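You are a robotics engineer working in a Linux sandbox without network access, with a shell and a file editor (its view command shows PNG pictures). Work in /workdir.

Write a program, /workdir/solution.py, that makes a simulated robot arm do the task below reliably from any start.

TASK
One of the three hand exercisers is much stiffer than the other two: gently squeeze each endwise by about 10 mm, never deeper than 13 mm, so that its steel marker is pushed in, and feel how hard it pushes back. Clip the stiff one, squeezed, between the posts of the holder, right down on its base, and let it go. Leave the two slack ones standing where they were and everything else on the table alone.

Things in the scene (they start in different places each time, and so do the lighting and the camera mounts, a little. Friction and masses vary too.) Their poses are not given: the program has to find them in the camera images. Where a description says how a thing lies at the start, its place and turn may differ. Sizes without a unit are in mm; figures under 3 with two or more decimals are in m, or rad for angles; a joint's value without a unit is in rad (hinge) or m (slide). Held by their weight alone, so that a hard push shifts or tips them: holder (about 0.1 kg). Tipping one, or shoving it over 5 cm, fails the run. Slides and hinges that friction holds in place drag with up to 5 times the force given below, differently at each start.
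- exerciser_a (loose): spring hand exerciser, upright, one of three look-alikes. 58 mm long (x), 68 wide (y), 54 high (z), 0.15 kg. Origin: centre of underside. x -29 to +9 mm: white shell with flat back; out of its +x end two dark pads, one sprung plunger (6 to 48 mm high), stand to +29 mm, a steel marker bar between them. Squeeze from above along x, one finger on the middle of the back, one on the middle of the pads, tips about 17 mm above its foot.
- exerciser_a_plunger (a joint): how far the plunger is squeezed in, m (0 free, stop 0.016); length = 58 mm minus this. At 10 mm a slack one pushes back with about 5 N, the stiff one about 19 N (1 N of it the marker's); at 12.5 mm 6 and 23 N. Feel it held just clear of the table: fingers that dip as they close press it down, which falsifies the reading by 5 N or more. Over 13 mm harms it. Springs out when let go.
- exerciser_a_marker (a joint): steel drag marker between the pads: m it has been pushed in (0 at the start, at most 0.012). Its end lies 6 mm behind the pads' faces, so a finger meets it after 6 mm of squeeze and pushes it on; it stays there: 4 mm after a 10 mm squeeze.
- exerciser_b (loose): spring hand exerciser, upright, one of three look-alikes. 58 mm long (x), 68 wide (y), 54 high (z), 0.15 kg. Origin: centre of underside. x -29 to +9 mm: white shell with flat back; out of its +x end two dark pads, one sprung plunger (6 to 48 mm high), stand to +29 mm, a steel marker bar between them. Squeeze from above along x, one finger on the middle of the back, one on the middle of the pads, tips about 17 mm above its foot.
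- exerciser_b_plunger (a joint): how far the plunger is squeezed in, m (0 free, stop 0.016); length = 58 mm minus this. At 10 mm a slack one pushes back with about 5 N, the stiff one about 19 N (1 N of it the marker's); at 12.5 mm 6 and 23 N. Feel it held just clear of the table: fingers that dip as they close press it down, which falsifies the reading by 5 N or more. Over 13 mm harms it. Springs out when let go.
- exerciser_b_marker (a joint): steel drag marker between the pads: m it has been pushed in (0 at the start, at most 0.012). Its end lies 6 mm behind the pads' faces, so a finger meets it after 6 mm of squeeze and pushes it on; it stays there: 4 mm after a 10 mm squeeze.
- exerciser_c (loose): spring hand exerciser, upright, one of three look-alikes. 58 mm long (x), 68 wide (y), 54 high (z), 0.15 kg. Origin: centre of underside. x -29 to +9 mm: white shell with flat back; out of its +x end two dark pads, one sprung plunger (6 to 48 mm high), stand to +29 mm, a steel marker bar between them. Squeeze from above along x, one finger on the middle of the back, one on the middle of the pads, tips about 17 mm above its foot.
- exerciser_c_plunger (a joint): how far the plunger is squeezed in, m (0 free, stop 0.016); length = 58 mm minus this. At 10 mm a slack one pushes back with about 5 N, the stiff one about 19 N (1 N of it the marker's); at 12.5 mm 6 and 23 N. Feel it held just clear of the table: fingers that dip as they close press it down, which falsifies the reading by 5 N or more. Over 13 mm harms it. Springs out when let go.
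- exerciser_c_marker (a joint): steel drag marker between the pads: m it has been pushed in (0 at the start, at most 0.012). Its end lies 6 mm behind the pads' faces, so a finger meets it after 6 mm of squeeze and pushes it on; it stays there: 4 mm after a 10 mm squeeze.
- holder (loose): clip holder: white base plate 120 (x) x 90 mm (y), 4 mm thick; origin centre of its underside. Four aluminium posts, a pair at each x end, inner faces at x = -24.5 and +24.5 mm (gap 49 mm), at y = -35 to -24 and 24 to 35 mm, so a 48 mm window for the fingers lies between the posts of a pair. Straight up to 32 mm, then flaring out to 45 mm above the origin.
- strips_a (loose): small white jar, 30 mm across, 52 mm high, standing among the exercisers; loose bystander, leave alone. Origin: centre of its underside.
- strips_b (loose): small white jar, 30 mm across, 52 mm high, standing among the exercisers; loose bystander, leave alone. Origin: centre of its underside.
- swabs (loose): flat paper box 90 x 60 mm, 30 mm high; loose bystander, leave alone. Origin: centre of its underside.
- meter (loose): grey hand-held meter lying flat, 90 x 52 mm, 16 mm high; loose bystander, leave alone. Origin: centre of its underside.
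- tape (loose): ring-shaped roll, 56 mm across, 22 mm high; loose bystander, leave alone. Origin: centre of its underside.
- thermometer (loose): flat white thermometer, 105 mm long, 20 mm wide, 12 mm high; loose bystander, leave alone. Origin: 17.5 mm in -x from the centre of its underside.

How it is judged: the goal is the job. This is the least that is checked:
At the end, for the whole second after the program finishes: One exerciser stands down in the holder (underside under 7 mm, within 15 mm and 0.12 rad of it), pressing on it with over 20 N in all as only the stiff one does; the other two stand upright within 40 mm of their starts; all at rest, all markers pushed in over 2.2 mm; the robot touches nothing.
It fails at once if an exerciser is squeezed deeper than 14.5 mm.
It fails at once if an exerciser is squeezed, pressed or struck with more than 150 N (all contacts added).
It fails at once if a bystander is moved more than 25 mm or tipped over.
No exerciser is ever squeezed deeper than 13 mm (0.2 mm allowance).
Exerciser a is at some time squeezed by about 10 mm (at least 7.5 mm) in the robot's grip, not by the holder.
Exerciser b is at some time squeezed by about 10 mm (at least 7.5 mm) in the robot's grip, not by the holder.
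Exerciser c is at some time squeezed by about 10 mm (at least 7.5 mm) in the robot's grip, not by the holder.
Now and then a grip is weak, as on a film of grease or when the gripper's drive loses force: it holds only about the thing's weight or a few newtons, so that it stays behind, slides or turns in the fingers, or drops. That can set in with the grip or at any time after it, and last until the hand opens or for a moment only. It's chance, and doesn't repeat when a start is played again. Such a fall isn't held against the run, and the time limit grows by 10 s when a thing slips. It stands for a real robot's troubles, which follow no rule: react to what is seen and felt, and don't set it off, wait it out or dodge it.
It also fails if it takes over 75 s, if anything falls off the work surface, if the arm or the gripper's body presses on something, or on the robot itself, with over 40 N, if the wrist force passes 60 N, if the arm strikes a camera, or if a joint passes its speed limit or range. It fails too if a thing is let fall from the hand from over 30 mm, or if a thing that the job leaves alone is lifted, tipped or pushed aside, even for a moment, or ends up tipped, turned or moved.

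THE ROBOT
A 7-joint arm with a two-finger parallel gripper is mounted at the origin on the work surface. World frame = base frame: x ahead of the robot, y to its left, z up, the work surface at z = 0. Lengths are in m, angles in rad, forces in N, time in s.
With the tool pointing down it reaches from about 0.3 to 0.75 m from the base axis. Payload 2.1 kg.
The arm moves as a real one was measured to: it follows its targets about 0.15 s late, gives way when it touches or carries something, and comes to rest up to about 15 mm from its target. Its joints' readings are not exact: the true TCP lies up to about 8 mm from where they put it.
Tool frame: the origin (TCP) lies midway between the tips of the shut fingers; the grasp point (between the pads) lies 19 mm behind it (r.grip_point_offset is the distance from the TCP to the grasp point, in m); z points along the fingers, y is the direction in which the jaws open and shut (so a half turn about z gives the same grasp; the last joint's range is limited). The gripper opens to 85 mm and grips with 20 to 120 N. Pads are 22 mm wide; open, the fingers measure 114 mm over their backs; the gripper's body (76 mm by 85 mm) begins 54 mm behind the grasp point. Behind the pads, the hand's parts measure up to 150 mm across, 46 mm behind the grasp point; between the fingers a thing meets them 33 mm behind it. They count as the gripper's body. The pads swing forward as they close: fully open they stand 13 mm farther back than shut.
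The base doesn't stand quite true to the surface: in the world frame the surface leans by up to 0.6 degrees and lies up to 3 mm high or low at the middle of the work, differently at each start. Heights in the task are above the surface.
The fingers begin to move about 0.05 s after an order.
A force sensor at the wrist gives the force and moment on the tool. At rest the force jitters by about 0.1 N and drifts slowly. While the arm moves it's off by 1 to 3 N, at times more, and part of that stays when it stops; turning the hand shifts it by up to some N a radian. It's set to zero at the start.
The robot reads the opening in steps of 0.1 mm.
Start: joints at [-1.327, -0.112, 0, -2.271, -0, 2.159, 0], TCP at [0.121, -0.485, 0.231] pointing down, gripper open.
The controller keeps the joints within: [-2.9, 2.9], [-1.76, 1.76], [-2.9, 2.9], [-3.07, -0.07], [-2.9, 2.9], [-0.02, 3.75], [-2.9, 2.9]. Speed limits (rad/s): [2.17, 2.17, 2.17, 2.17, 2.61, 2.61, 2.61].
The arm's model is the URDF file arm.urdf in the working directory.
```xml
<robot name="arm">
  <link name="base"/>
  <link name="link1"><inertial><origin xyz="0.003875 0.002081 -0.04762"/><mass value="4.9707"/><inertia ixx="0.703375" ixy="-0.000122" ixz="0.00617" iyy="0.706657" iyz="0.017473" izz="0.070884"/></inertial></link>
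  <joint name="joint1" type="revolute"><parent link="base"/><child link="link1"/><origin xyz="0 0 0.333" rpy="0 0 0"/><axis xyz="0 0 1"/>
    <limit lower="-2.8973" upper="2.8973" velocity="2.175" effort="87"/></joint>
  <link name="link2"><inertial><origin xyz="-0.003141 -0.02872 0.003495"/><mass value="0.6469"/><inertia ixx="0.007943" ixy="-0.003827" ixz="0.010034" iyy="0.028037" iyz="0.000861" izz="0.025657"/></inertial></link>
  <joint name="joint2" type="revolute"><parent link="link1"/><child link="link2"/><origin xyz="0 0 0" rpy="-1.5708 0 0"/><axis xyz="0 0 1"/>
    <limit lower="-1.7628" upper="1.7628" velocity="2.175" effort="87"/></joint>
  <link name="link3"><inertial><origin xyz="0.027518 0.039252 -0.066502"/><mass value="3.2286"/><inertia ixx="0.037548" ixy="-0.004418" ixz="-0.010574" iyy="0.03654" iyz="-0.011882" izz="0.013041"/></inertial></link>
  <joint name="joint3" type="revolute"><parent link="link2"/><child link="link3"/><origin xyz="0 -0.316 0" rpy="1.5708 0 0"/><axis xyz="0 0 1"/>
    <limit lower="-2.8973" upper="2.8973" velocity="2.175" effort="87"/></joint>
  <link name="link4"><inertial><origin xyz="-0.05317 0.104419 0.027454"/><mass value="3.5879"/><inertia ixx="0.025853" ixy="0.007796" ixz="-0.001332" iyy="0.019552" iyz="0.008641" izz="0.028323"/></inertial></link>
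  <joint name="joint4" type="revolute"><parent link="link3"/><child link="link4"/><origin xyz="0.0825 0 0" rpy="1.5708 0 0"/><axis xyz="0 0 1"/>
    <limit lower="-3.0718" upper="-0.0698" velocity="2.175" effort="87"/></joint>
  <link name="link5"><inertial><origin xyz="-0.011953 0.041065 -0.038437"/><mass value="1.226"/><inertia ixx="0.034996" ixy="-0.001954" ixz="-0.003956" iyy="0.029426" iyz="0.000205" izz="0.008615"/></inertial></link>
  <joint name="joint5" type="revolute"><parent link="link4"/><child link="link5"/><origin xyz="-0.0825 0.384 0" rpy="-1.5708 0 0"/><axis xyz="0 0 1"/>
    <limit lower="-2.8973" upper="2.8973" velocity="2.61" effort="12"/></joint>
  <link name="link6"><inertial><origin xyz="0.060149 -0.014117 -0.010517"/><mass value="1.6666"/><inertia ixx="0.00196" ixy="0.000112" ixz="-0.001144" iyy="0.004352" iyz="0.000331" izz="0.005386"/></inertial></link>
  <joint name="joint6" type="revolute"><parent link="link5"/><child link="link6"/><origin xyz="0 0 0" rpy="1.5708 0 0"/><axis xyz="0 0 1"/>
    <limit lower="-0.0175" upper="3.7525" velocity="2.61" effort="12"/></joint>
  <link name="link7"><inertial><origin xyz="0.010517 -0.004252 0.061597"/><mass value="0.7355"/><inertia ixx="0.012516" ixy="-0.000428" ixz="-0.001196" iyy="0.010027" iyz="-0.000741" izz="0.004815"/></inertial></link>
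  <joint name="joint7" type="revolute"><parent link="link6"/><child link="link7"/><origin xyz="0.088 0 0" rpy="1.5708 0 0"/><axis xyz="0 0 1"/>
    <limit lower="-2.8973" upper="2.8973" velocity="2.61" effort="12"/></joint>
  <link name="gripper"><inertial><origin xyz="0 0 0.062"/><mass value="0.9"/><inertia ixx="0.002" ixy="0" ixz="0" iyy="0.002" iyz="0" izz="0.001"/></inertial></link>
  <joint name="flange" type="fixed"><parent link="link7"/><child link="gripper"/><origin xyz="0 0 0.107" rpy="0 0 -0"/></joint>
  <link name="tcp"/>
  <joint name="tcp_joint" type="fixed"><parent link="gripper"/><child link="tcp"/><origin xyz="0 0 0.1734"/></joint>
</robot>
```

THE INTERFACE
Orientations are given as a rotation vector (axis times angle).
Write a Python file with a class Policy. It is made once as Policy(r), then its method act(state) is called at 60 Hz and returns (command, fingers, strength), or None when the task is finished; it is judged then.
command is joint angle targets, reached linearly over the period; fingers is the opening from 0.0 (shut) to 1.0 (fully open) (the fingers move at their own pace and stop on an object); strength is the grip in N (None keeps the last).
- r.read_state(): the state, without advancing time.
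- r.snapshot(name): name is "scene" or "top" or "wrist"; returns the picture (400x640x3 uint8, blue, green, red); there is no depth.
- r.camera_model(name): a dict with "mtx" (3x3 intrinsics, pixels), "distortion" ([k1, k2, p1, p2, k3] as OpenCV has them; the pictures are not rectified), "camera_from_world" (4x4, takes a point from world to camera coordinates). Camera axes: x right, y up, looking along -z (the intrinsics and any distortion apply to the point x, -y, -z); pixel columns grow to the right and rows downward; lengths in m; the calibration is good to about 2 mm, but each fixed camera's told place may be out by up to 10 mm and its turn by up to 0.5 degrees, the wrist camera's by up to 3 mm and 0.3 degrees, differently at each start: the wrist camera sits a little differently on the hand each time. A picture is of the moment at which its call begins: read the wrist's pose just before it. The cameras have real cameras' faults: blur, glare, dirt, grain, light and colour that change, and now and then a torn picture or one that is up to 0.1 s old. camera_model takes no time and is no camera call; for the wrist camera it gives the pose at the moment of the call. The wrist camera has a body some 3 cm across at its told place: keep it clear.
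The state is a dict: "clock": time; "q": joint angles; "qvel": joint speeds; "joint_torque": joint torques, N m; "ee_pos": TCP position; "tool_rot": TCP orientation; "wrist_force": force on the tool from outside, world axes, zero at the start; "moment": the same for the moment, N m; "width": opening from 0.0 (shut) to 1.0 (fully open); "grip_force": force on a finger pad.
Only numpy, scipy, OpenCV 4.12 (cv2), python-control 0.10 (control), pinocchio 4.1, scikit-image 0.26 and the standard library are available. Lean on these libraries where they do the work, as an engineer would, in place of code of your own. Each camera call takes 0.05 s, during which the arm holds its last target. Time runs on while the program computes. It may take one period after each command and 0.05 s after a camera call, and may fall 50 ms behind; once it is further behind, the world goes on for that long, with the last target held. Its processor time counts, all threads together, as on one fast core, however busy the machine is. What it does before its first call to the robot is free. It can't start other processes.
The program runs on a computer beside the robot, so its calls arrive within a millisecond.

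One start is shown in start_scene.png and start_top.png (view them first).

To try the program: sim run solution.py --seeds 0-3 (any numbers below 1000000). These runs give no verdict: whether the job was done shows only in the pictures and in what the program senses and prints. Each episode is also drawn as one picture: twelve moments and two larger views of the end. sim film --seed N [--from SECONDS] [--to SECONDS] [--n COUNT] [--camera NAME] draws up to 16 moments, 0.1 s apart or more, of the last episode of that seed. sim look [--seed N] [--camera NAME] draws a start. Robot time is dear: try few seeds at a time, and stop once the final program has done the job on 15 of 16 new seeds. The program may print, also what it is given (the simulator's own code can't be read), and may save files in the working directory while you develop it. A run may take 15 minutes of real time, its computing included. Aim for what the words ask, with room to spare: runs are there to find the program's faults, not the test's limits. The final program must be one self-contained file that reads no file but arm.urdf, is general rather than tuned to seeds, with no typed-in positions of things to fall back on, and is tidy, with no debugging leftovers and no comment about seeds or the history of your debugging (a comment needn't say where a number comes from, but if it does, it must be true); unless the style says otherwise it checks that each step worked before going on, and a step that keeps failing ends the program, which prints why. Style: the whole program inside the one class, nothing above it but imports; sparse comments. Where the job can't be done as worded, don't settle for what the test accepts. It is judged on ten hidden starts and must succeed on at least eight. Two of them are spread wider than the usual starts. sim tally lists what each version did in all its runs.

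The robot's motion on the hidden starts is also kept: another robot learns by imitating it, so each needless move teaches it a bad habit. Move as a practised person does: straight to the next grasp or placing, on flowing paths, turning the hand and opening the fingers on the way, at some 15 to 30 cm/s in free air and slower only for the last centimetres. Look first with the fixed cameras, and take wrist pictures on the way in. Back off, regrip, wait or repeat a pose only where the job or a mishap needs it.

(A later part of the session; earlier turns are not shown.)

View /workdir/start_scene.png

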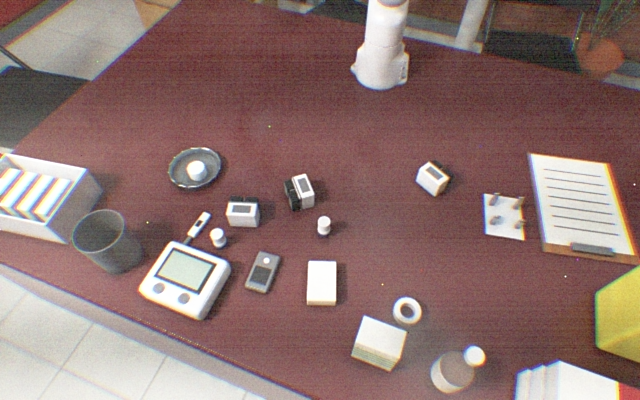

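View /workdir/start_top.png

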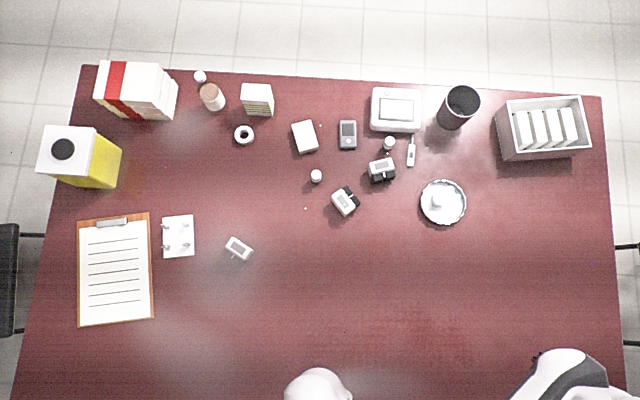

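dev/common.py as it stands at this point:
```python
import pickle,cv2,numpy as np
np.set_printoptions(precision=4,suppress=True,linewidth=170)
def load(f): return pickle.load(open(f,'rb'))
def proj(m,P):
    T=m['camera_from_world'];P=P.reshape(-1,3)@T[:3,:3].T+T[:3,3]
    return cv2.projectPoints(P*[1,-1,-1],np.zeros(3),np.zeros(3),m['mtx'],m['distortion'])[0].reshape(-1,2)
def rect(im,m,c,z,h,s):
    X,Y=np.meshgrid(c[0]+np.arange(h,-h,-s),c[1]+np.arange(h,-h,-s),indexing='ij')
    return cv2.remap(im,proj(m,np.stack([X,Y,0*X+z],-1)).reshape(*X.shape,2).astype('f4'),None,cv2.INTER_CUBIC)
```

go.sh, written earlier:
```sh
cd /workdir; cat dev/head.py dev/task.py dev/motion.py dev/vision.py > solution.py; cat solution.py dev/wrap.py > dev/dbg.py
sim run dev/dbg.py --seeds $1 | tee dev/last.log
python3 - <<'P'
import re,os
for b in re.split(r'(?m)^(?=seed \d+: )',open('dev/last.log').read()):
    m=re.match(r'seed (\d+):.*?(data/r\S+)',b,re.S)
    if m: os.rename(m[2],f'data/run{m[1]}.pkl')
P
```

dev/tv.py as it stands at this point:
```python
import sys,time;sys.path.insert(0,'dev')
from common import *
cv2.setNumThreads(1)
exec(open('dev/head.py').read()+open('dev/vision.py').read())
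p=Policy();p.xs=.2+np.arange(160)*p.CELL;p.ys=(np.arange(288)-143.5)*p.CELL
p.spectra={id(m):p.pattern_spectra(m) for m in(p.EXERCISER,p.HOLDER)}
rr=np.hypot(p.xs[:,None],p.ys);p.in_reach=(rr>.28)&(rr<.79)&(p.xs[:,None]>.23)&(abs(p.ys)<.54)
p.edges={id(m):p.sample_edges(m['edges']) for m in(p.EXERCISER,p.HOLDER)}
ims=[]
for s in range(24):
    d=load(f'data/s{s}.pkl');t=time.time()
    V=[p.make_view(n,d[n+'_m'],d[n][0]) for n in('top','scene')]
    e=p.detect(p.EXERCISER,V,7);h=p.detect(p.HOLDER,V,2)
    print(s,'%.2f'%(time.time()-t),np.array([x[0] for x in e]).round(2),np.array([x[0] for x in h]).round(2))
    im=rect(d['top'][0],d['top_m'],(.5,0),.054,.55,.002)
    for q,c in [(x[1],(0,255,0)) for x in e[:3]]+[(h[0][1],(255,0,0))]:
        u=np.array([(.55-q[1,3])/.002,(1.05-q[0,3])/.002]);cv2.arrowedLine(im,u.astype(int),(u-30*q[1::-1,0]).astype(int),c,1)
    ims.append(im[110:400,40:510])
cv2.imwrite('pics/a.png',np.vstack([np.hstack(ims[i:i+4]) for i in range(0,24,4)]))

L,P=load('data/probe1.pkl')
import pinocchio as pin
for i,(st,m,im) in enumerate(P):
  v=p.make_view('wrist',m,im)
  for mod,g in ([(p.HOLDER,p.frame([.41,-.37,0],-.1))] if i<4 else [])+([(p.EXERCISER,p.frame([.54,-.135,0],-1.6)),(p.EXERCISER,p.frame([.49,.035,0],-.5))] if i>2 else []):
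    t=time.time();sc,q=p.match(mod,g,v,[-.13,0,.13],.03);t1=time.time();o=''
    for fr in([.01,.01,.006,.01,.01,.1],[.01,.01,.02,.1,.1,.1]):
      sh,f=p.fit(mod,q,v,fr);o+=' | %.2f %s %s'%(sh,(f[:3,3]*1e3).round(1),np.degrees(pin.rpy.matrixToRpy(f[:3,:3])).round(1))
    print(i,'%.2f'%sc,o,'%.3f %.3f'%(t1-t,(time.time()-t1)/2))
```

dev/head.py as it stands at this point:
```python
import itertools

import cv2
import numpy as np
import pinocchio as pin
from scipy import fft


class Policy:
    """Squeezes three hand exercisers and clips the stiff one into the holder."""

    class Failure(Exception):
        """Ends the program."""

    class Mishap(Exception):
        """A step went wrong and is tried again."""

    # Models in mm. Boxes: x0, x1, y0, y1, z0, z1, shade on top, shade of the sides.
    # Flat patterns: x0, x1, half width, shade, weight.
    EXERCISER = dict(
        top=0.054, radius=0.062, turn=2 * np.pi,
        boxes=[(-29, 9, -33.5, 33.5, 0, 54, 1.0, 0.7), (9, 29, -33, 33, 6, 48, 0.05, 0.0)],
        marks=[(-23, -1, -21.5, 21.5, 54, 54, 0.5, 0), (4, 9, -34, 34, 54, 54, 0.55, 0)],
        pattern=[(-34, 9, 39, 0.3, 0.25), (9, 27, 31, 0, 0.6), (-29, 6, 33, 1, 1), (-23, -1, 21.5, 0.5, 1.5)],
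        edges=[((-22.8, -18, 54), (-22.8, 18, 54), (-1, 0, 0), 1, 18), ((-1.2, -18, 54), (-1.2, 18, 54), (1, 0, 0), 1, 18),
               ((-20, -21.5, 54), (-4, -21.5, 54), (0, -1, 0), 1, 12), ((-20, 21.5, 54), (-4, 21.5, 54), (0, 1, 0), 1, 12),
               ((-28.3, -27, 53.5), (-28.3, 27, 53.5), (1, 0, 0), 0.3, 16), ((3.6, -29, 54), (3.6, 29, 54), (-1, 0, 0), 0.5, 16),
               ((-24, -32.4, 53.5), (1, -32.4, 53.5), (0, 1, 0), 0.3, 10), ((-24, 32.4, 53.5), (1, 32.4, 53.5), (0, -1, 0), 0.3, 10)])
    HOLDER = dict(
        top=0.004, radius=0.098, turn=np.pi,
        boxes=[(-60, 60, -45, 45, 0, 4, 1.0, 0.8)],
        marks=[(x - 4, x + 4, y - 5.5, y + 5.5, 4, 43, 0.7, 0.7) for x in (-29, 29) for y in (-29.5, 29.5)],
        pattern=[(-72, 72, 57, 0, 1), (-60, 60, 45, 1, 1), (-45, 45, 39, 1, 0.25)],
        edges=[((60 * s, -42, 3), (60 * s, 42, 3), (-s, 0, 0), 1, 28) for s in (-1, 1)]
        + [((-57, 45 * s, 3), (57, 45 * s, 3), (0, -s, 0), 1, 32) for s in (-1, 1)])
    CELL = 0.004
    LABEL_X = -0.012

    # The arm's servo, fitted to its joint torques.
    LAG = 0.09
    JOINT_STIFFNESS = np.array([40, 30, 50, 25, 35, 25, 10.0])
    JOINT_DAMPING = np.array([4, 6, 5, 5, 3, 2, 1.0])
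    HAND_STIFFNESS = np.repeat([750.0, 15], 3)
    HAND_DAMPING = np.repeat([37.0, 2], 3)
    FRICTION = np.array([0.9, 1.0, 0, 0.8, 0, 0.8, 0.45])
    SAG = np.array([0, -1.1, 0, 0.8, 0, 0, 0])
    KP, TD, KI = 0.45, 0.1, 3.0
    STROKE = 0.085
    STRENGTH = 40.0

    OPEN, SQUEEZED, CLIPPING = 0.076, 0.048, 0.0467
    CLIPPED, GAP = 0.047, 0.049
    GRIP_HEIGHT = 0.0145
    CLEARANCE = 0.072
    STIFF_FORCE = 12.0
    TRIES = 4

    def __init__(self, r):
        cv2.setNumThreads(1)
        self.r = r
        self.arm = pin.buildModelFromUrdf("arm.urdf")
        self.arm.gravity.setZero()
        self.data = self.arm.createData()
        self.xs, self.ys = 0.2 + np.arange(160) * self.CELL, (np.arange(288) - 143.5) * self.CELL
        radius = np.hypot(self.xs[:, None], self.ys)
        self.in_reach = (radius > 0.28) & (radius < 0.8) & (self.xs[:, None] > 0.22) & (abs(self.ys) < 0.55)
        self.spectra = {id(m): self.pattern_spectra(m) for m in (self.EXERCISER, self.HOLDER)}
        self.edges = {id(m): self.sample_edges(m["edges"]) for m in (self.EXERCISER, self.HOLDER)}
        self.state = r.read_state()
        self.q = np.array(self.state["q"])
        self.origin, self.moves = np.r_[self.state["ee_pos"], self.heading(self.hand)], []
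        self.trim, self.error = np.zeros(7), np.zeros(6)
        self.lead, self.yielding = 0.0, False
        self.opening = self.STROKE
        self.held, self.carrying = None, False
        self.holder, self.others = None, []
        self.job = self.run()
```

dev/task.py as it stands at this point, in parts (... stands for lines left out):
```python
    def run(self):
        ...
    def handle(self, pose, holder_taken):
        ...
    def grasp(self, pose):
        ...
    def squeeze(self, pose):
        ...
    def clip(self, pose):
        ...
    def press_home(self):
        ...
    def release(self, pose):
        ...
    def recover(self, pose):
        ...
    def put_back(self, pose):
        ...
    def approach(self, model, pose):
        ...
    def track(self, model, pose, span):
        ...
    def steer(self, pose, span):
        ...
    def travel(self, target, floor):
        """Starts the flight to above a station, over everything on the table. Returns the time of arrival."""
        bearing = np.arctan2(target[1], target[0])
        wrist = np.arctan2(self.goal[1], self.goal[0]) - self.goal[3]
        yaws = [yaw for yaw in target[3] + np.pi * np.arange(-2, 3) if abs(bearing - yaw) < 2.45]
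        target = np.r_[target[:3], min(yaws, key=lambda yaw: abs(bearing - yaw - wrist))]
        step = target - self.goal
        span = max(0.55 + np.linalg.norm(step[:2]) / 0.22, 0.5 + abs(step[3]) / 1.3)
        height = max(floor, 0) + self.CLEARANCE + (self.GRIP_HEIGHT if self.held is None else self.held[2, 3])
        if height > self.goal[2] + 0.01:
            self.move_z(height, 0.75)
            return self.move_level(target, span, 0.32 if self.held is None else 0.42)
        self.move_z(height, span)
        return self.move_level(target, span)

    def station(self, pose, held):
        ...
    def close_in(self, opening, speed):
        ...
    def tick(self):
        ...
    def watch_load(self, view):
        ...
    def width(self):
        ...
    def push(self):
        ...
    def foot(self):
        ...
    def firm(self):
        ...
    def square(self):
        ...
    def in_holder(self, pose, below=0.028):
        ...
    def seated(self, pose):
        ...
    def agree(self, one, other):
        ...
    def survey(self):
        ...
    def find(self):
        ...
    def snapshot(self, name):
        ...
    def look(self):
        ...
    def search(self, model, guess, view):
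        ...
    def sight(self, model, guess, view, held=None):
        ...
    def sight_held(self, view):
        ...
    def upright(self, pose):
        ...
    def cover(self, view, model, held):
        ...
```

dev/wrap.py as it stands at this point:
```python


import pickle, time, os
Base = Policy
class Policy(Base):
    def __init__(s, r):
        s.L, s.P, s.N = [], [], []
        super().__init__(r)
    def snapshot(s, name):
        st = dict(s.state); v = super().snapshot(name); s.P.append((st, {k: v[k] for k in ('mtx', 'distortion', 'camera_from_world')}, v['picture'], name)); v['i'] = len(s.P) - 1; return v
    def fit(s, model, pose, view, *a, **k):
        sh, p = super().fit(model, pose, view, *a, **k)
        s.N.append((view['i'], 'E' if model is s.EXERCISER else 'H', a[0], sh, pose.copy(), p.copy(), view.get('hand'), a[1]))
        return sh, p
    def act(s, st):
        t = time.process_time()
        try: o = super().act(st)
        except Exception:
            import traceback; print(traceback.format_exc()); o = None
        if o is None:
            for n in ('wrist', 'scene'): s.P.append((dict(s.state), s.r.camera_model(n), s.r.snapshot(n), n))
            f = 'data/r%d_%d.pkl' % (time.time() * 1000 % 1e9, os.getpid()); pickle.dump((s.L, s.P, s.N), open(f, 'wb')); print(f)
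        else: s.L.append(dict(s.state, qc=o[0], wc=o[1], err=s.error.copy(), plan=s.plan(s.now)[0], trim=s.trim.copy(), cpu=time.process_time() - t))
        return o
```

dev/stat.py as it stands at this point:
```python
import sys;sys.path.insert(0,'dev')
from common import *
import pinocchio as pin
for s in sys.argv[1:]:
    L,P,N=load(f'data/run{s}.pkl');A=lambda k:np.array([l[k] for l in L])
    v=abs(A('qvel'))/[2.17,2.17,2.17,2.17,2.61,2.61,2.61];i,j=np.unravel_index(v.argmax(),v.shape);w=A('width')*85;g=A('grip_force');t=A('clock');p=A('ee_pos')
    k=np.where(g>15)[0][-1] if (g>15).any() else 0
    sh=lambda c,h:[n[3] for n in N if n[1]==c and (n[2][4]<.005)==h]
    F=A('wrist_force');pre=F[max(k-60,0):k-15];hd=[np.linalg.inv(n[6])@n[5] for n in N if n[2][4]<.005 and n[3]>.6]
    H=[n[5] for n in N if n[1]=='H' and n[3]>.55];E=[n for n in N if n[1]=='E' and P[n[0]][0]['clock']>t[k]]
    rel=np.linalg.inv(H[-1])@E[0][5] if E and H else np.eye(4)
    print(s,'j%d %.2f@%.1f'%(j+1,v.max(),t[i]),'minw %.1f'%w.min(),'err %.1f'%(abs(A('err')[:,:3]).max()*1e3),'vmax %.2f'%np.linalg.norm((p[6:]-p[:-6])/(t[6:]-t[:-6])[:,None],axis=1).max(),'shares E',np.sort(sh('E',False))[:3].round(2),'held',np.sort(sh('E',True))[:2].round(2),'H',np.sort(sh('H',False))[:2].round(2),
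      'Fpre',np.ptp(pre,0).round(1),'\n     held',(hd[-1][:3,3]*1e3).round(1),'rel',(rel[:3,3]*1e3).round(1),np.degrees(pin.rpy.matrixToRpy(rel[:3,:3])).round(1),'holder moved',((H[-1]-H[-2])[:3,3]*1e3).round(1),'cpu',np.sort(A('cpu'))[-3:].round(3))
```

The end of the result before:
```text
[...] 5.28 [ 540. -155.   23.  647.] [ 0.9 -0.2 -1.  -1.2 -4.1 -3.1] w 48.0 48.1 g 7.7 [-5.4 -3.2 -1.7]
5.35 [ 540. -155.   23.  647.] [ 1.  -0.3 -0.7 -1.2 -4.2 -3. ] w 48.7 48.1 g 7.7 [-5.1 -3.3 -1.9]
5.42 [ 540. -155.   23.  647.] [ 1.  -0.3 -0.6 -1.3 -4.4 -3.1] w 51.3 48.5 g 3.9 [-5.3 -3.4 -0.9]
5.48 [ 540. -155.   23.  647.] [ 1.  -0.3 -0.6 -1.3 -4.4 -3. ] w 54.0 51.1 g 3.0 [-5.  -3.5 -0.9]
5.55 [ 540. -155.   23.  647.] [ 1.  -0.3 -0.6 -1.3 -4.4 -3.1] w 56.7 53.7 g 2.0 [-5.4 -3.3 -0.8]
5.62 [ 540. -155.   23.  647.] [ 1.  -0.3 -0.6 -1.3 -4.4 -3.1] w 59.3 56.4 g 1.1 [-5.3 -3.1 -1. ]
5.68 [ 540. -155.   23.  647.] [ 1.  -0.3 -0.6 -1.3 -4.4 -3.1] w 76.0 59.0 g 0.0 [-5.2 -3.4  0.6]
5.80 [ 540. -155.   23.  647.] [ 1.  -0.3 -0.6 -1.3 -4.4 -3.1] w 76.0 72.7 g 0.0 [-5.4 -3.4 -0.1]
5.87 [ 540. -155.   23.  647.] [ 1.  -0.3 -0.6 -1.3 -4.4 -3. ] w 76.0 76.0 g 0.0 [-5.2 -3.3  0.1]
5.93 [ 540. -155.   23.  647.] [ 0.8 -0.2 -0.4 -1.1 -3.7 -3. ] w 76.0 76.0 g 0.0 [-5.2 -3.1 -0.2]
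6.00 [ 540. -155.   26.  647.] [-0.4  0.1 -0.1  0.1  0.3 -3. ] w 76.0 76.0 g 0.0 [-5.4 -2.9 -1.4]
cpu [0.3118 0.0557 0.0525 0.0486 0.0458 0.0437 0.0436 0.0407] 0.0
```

```bash
cd /workdir; cat > dev/sub.py <<'E'
def sub(f,*prs):
    s=open(f).read()
    for a,b in prs:
        assert a in s,a
        s=s.replace(a,b)
    open(f,'w').write(s)
E
python3 - <<'E'
import sys;sys.path.insert(0,'dev')
from sub import sub
sub('dev/head.py',('0.0145','0.0135'),('STIFF_FORCE = 12.0','STIFF_FORCE = 13.0'))
sub('dev/task.py',('''        span = max(0.55 + np.linalg.norm(step[:2]) / 0.22, 0.5 + abs(step[3]) / 1.3)''','''        span = max(0.55 + np.linalg.norm(step[:2]) / 0.23, 0.3 + abs(bearing - target[3] - wrist) / 0.9)'''))
sub('dev/wrap.py',('''        if o is None:
''','''        if o is not None and MODE: o = s.inject(o)
        if o is None:
'''),('''    def act(s''','''    t0 = None; over = False
    def inject(s, o):
        if s.t0 is None and s.carrying:
            d = np.linalg.norm((s.hand - s.holder)[:2, 3]); v = np.linalg.norm(s.plan(s.now)[1][:2]); z = s.foot - s.holder[2, 3]
            if {'A': v > .2, 'B': v > .1, 'E': v > .1, 'C': d < .02 and z < .055, 'D': d < .02 and z < .028, 'F': d < .06}[MODE]: s.t0 = s.now; print('inject', MODE, s.now)
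        if s.t0 is None or s.over: return o
        if o[1] > .07 / .085 or (MODE == 'E' and s.now > s.t0 + .2): s.over = True; return o
        return o[0], max(o[1], (.056 if MODE in 'BE' else .066) / .085), o[2]
    def act(s'''))
sub('dev/go.sh',('> dev/dbg.py','> dev/dbg.py; echo "MODE = \'$2\'" >> dev/dbg.py'))
E
bash dev/go.sh 3 A; bash dev/go.sh 4 B;bash dev/go.sh 8 C; bash dev/go.sh 10 D
```

```text
seed 3: ran (10.12 s, 0.33 s of it while the program computed)
  peaks (forces smoothed over 0.04 s; joint_speed as a share of its limit): {'wrist_N': 3.21, 'joint_speed': 0.39}
  printed:
    The exerciser at [ 0.52 -0.16] pushes back with 18.8 N.
    inject A 5.9833
    Mishap at 6.5 s: the grip gave way.
    Stopped: the exerciser is not standing anywhere in sight
    data/r216523873_2391.pkl
seed 3 drawn, picture: /workdir/pics/film_37_3.png
1 run
seed 4: ran (30.53 s, 0.22 s of it while the program computed)
  peaks (forces smoothed over 0.04 s; joint_speed as a share of its limit): {'wrist_N': 4.53, 'joint_speed': 0.57}
  printed:
    The exerciser at [ 0.57 -0.09] pushes back with 17.2 N.
    inject B 5.9833
    Mishap at 6.5 s: the grip gave way.
    The exerciser at [ 0.57 -0.09] pushes back with 16.4 N.
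    The exerciser at [ 0.69 -0.02] pushes back with 4.9 N.
    The exerciser at [0.55 0.13] pushes back with 6.5 N.
    Done: the stiff exerciser is in the holder.
    data/r216654843_3830.pkl
seed 4 drawn, picture: /workdir/pics/film_38_4.png
1 run
seed 8: ran (26.16 s, 0.36 s of it while the program computed)
  peaks (forces smoothed over 0.04 s; joint_speed as a share of its limit): {'wrist_N': 11.42, 'joint_speed': 0.54}
  printed:
    The exerciser at [ 0.64 -0.2 ] pushes back with 20.2 N.
    inject C 7.1417
    Mishap at 7.6 s: the grip gave way.
    The exerciser at [ 0.56 -0.32] pushes back with 26.9 N.
    Mishap at 13.1 s: the exerciser slides in the fingers.
    The exerciser at [ 0.57 -0.32] pushes back with 23.1 N.
    Mishap at 19.5 s: the exerciser is not right down in the holder.
    Mishap at 22.6 s: the fingers met something on the way down.
    Stopped: the exerciser is not standing anywhere in sight
    data/r216774959_6785.pkl
seed 8 drawn, picture: /workdir/pics/film_39_8.png
1 run
seed 10: ran (18.27 s, 0.51 s of it while the program computed)
  peaks (forces smoothed over 0.04 s; joint_speed as a share of its limit): {'wrist_N': 12.66, 'joint_speed': 0.49}
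  printed:
    The exerciser at [ 0.4 -0.2] pushes back with 19.7 N.
    inject D 8.1333
    Mishap at 8.6 s: the grip gave way.
    Mishap at 11.7 s: the fingers met something on the way down.
    Mishap at 14.6 s: the fingers met something on the way down.
    Stopped: the exerciser is not standing anywhere in sight
    data/r216850471_9924.pkl
seed 10 drawn, picture: /workdir/pics/film_40_10.png
1 run
```

```bash
cd /workdir; cat > dev/pics.py <<'E'
import sys;sys.path.insert(0,'dev')
from common import *
ims=[]
for a in sys.argv[1:]:
    s,t0,t1,n=a.split(':');L,P,N=load(f'data/run{s}.pkl');Q=[p for p in P if float(t0)<=p[0]['clock']<=float(t1) and p[3]=='wrist']
    for i in np.linspace(0,len(Q)-1,int(n)).round().astype(int):
        im=Q[i][2][40:400,80:560].copy();im=cv2.convertScaleAbs(im,alpha=max(1,90/im.mean()));cv2.putText(im,'%s %.2f z%.0f'%(s,Q[i][0]['clock'],Q[i][0]['ee_pos'][2]*1e3),(5,20),0,.6,(0,255,255));ims.append(im)
ims+=[0*ims[0]]*(-len(ims)%4)
cv2.imwrite('pics/b.png',np.vstack([np.hstack(ims[i:i+4]) for i in range(0,len(ims),4)]))
E
python3 dev/pics.py 3:5.8:11:4 8:7:27:12 10:8:19:4; python3 dev/show.py 10 lf 7.9 12 6;  python3 dev/show.py 8 f 7 27
```

View /workdir/pics/b.png

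```text
7.90 [  459.   250.    63. -1734.] [-0.1  0.2  0.1  1.  -2.3  1.1] w 46.7 47.0 g 21.5 [-0.4  0.3 -2.3]
8.00 [  459.   250.    56. -1734.] [-0.3  0.1  0.1  0.7 -1.8  1.1] w 46.7 47.0 g 21.5 [-0.4 -0.2 -1.9]
8.10 [  459.   250.    49. -1734.] [-0.4  0.1  0.1  0.6 -1.5  1.1] w 46.7 47.0 g 21.5 [-0.1  1.4 -1.4]
8.20 [  459.   250.    42. -1734.] [-0.4  0.1  0.2  0.4 -1.1  1.1] w 66.0 48.5 g 14.5 [-0.4  1.6 -0.7]
8.30 [  459.   250.    41. -1734.] [-0.9 -0.2  4.  -0.8  1.   1.1] w 66.0 62.6 g 0.0 [ 1.3  1.5 -0. ]
8.40 [  459.   250.    41. -1734.] [-1.6 -0.6  2.8 -2.   3.2  1.1] w 66.0 66.0 g 0.0 [-0.4  0.9 -0.1]
8.50 [  459.   250.    41. -1734.] [-3.4 -1.6 -0.8 -5.3  9.3  1.1] w 66.0 66.0 g 0.0 [0.6 0.3 0.3]
8.65 [  459.   250.    42. -1734.] [-3.2 -1.5  0.1 -5.5  9.5  1.1] w 66.0 66.0 g 0.0 [-0.5  0.5  0.7]
8.75 [  459.   250.    42. -1734.] [-2.8 -1.3  0.4 -5.1  8.8  1.1] w 66.0 66.0 g 0.0 [-0.3  0.4  0.1]
8.85 [  459.   250.    42. -1734.] [-2.6 -1.1  0.2 -4.6  8.   1.1] w 66.0 66.0 g 0.0 [-0.4  0.8 -0.2]
8.95 [  459.   250.    42. -1734.] [-2.  -0.8  0.2 -3.4  5.8  1.1] w 66.0 66.0 g 0.0 [-0.3  0.5 -0. ]
9.05 [  459.   250.    42. -1734.] [-1.6 -0.6  0.1 -2.7  4.5  1.1] w 76.0 67.3 g 0.0 [-0.   0.5  0.3]
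9.15 [  459.   250.    42. -1734.] [-1.2 -0.4  0.1 -2.   3.1  1.1] w 76.0 76.0 g 0.0 [0.2 0.6 0.4]
9.25 [  459.   250.    42. -1734.] [ 0.1  0.3 -0.1  0.7 -1.9  1.1] w 76.0 76.0 g 0.0 [ 0.2  0.1 -0.6]
9.35 [  459.   250.    46. -1734.] [ 1.6  1.1 -1.4  3.8 -7.4  1.1] w 76.0 76.0 g 0.0 [ 0.1 -0.  -1.9]
9.45 [  459.   250.    55. -1734.] [ 1.1  0.8 -2.3  2.7 -5.5  1. ] w 76.0 76.0 g 0.0 [ 0.1  0.2 -1.6]
9.55 [  459.   250.    70. -1734.] [ 1.7  1.1 -1.4  3.2 -6.3  0.9] w 76.0 76.0 g 0.0 [-0.7  1.3 -1.1]
9.65 [  459.   250.    90. -1734.] [ 2.   1.2 -0.5  2.3 -4.5  0.8] w 76.0 76.0 g 0.0 [-0.5  1.9 -0.7]
9.75 [  459.   250.   112. -1734.] [ 2.1  1.2 -0.7  1.8 -3.5  0.7] w 76.0 76.0 g 0.0 [ 0.2 -0.1  0.3]
9.85 [  459.   250.   133. -1734.] [ 1.9  1.1 -1.4  1.1 -2.1  0.7] w 76.0 76.0 g 0.0 [-0.8  0.7  1.2]
9.95 [  459.   250.   150. -1734.] [ 1.9  1.1 -1.3  0.8 -1.5  0.7] w 76.0 76.0 g 0.0 [-0.5  0.7  0.6]
10.05 [  459.   250.   162. -1734.] [ 1.6  1.  -0.7  0.5 -1.   0.7] w 76.0 76.0 g 0.0 [-1.   0.6 -0. ]
10.15 [  459.   250.   168. -1734.] [ 1.1  0.7 -0.2  0.3 -0.6  0.7] w 76.0 76.0 g 0.0 [-0.   0.3  0.9]
10.25 [  459.   250.   170. -1734.] [ 0.7  0.5  0.1  0.1 -0.2  0.7] w 76.0 76.0 g 0.0 [-0.4 -0.  -0.2]
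10.52 [  459.   250.   170. -1734.] [ 0.7  0.5  0.2  0.1 -0.2  0.7] w 76.0 76.0 g 0.0 [ 0.2  0.7 -0.3]
10.62 [  459.   250.   170. -1734.] [ 0.9  0.5  0.1  0.4 -0.7  0.6] w 76.0 76.0 g 0.0 [-0.2  0.4  0.4]
10.72 [  461.   249.   164. -1734.] [ 1.8 -0.2 -0.5  1.1 -2.1 -1.7] w 76.0 76.0 g 0.0 [-0.8  0.5  1.2]
10.87 [  469.   246.   142. -1737.] [ 1.4 -0.4 -0.9 -0.  -0.1 -2.7] w 76.0 76.0 g 0.0 [-2.1  1.   0.5]
10.97 [  474.   244.   124. -1739.] [ 0.8  0.  -0.2  0.  -0.3 -2.9] w 76.0 76.0 g 0.0 [ 1.2  1.6 -1.5]
11.12 [  479.   243.   110. -1740.] [-0.4 -1.   0.5 -0.1 -0.1 -2.6] w 76.0 76.0 g 0.0 [ 0.6  0.4 -0.5]
11.22 [  480.   243.   108. -1740.] [-0.1 -0.9  1.1  0.8 -1.9 -2.4] w 76.0 76.0 g 0.0 [0.3 0.9 0.1]
11.32 [  480.   244.   105. -1738.] [ 0.1 -0.4  0.2  1.  -2.3 -2.3] w 76.0 76.0 g 0.0 [0.2 0.2 1. ]
11.47 [  479.   246.    93. -1736.] [ 0.1 -0.2 -0.9  0.6 -1.5 -2.5] w 76.0 76.0 g 0.0 [0.9 0.8 1. ]
11.57 [  479.   246.    81. -1736.] [ 0.5  0.  -0.2  0.4 -1.3 -2.5] w 76.0 76.0 g 0.0 [0.8 0.5 0.6]
11.67 [  479.   246.    68. -1737.] [-0.1 -0.1  0.  -0.2 -0.2 -2.8] w 76.0 76.0 g 24.4 [-3.9 -5.3 38.4]
11.77 [  479.   246.    68. -1737.] [-1.   0.   7.8 -0.5  1.  -3.1] w 76.0 76.0 g 4.8 [-0.3  0.4  3.9]
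11.87 [  479.   246.    68. -1738.] [-3.8 -1.4  4.  -4.1  8.2 -3.7] w 76.0 76.0 g 0.0 [0.8 0.7 0.7]
11.97 [  479.   246.    68. -1738.] [-4.4 -1.7 -0.6 -5.3 10.5 -4.1] w 76.0 76.0 g 0.0 [0.8 0.5 0.7]
8.58 E held 0.95 [ 2.7  6.8 15. ] [-178.3    0.1   90. ] hand [463. 252.  42.]
10.30 E      0.13 [783.3  89.5   1.5] [   0.    -0.  -105.1] hand [458. 249. 170.]
10.30 E      0.96 [479.6 242.1  23.1] [-1.   0.2 -9.7] hand [458. 249. 170.]
10.78 E      0.96 [479.4 244.1  26.7] [-0.9  0.2 -9.9] hand [462. 249. 156.]
10.98 E      0.95 [479.2 245.1  27.3] [-1.   0.1 -9.5] hand [475. 244. 122.]
11.40 E      0.89 [479.  245.8  27.9] [-0.8  0.1 -9.5] hand [479. 246. 100.]
cpu [0.4873 0.4246 0.3046 0.2748 0.2679 0.0505 0.039  0.0375] 0.0
7.59 E held 0.20 [ 1.4  5.8 12.9] [-178.8    0.    90.3] hand [ 563. -325.   71.]
7.59 E held 0.20 [ 1.2  5.7 13. ] [-178.9    0.    90.2] hand [ 563. -325.   71.]
7.59 E held 0.34 [-2.6  4.9 32.3] [-178.9    0.    90.4] hand [ 563. -325.   71.]
7.59 E held 0.47 [-0.   7.  34.8] [-177.8    0.    90.3] hand [ 563. -325.   71.]
9.31 E      0.89 [ 563.6 -326.8   30.2] [   0.6    0.  -173.4] hand [ 559. -323.  170.]
9.79 E      0.82 [ 563.2 -325.4   33.2] [   0.7   -0.  -173.4] hand [ 561. -324.  156.]
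9.99 E      0.78 [ 563.8 -325.    34. ] [   0.8    0.  -173. ] hand [ 566. -326.  123.]
10.41 E      0.73 [ 564.1 -324.5   32.8] [   0.6   -0.1 -173.1] hand [ 564. -325.  107.]
10.69 E      0.69 [ 565.  -324.9   32.9] [   0.8   -0.1 -172.9] hand [ 564. -324.   73.]
12.04 E held 0.77 [ 1.9  2.9 17.5] [-176.9    0.    89.9] hand [ 565. -325.   55.]
12.41 E held 0.83 [ 2.7  3.5 17.7] [-176.1    0.    90. ] hand [ 565. -324.   61.]
12.41 H      1.00 [ 563.8 -323.8    3.6] [-0.1  0.1  7.6] hand [ 565. -324.   61.]
12.61 E held 0.85 [ 3.4  3.5 17.5] [-175.3    0.    90.1] hand [ 565. -325.   79.]
13.03 E held 0.84 [ 3.5  3.5 17.7] [-175.3    0.    90.2] hand [ 564. -324.   96.]
13.44 E held 0.85 [ 3.6  3.5 17.7] [-175.3    0.    90.2] hand [ 564. -324.   96.]
13.51 E held 0.85 [ 3.6  3.5 17.7] [-175.2    0.    90.1] hand [ 563. -324.   96.]
14.91 E      0.72 [ 567.3 -323.4   35.6] [   0.7   -0.1 -172.4] hand [ 564. -324.   51.]
16.52 E held 0.77 [ 1.6  2.9 18.9] [-177.3   -0.    90.3] hand [ 567. -323.   57.]
16.89 E held 0.81 [ 2.4  3.4 19. ] [-176.2   -0.    90.5] hand [ 568. -323.   62.]
16.89 H      1.00 [ 567.3 -323.1    3.5] [-0.1  0.1  8.2] hand [ 568. -323.   62.]
17.09 E held 0.83 [ 2.5  3.5 18.9] [-176.    -0.    90.5] hand [ 567. -323.   80.]
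17.09 H      1.00 [ 567.  -323.4    3.5] [-0.1  0.1  8.2] hand [ 567. -323.   80.]
17.29 E held 0.82 [ 2.6  3.4 19. ] [-176.    -0.    90.5] hand [ 566. -323.   93.]
17.29 H      1.00 [ 566.7 -323.8    3.3] [-0.1  0.1  8.1] hand [ 566. -323.   93.]
17.54 E held 0.82 [ 2.6  3.4 19. ] [-176.    -0.    90.5] hand [ 564. -321.   94.]
17.54 H      1.00 [ 566.8 -323.8    3.3] [-0.1  0.1  8.1] hand [ 564. -321.   94.]
17.74 E held 0.82 [ 2.6  3.4 19. ] [-176.     0.    90.5] hand [ 564. -321.   93.]
17.74 H      1.00 [ 566.8 -323.8    3.3] [-0.1  0.   8. ] hand [ 564. -321.   93.]
19.44 E      0.93 [ 559.4 -319.8   12.7] [   1.8   -0.4 -171.7] hand [ 564. -321.   24.]
19.44 H      0.99 [ 563.7 -322.8    3.3] [-0.1  0.1  8.7] hand [ 564. -321.   24.]
21.16 E      0.93 [ 581.  -318.2   13.3] [-0.7  0.1  8.4] hand [ 564. -321.  170.]
21.64 E      0.90 [ 580.9 -317.    15.3] [-0.6  0.2  7.9] hand [ 566. -321.  152.]
21.84 E      0.86 [ 581.7 -316.2   15.8] [-0.9  0.2  8.1] hand [ 574. -319.  110.]
22.27 E      0.84 [ 581.9 -315.7   15. ] [-0.8  0.1  8.3] hand [ 577. -316.   89.]
22.56 E      0.84 [ 582.5 -315.6   14.9] [-1.4  0.1  8.3] hand [ 577. -317.   53.]
cpu [0.4996 0.4275 0.3784 0.3558 0.2565 0.0598 0.0552 0.0524] 0.0007524600000001769
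```

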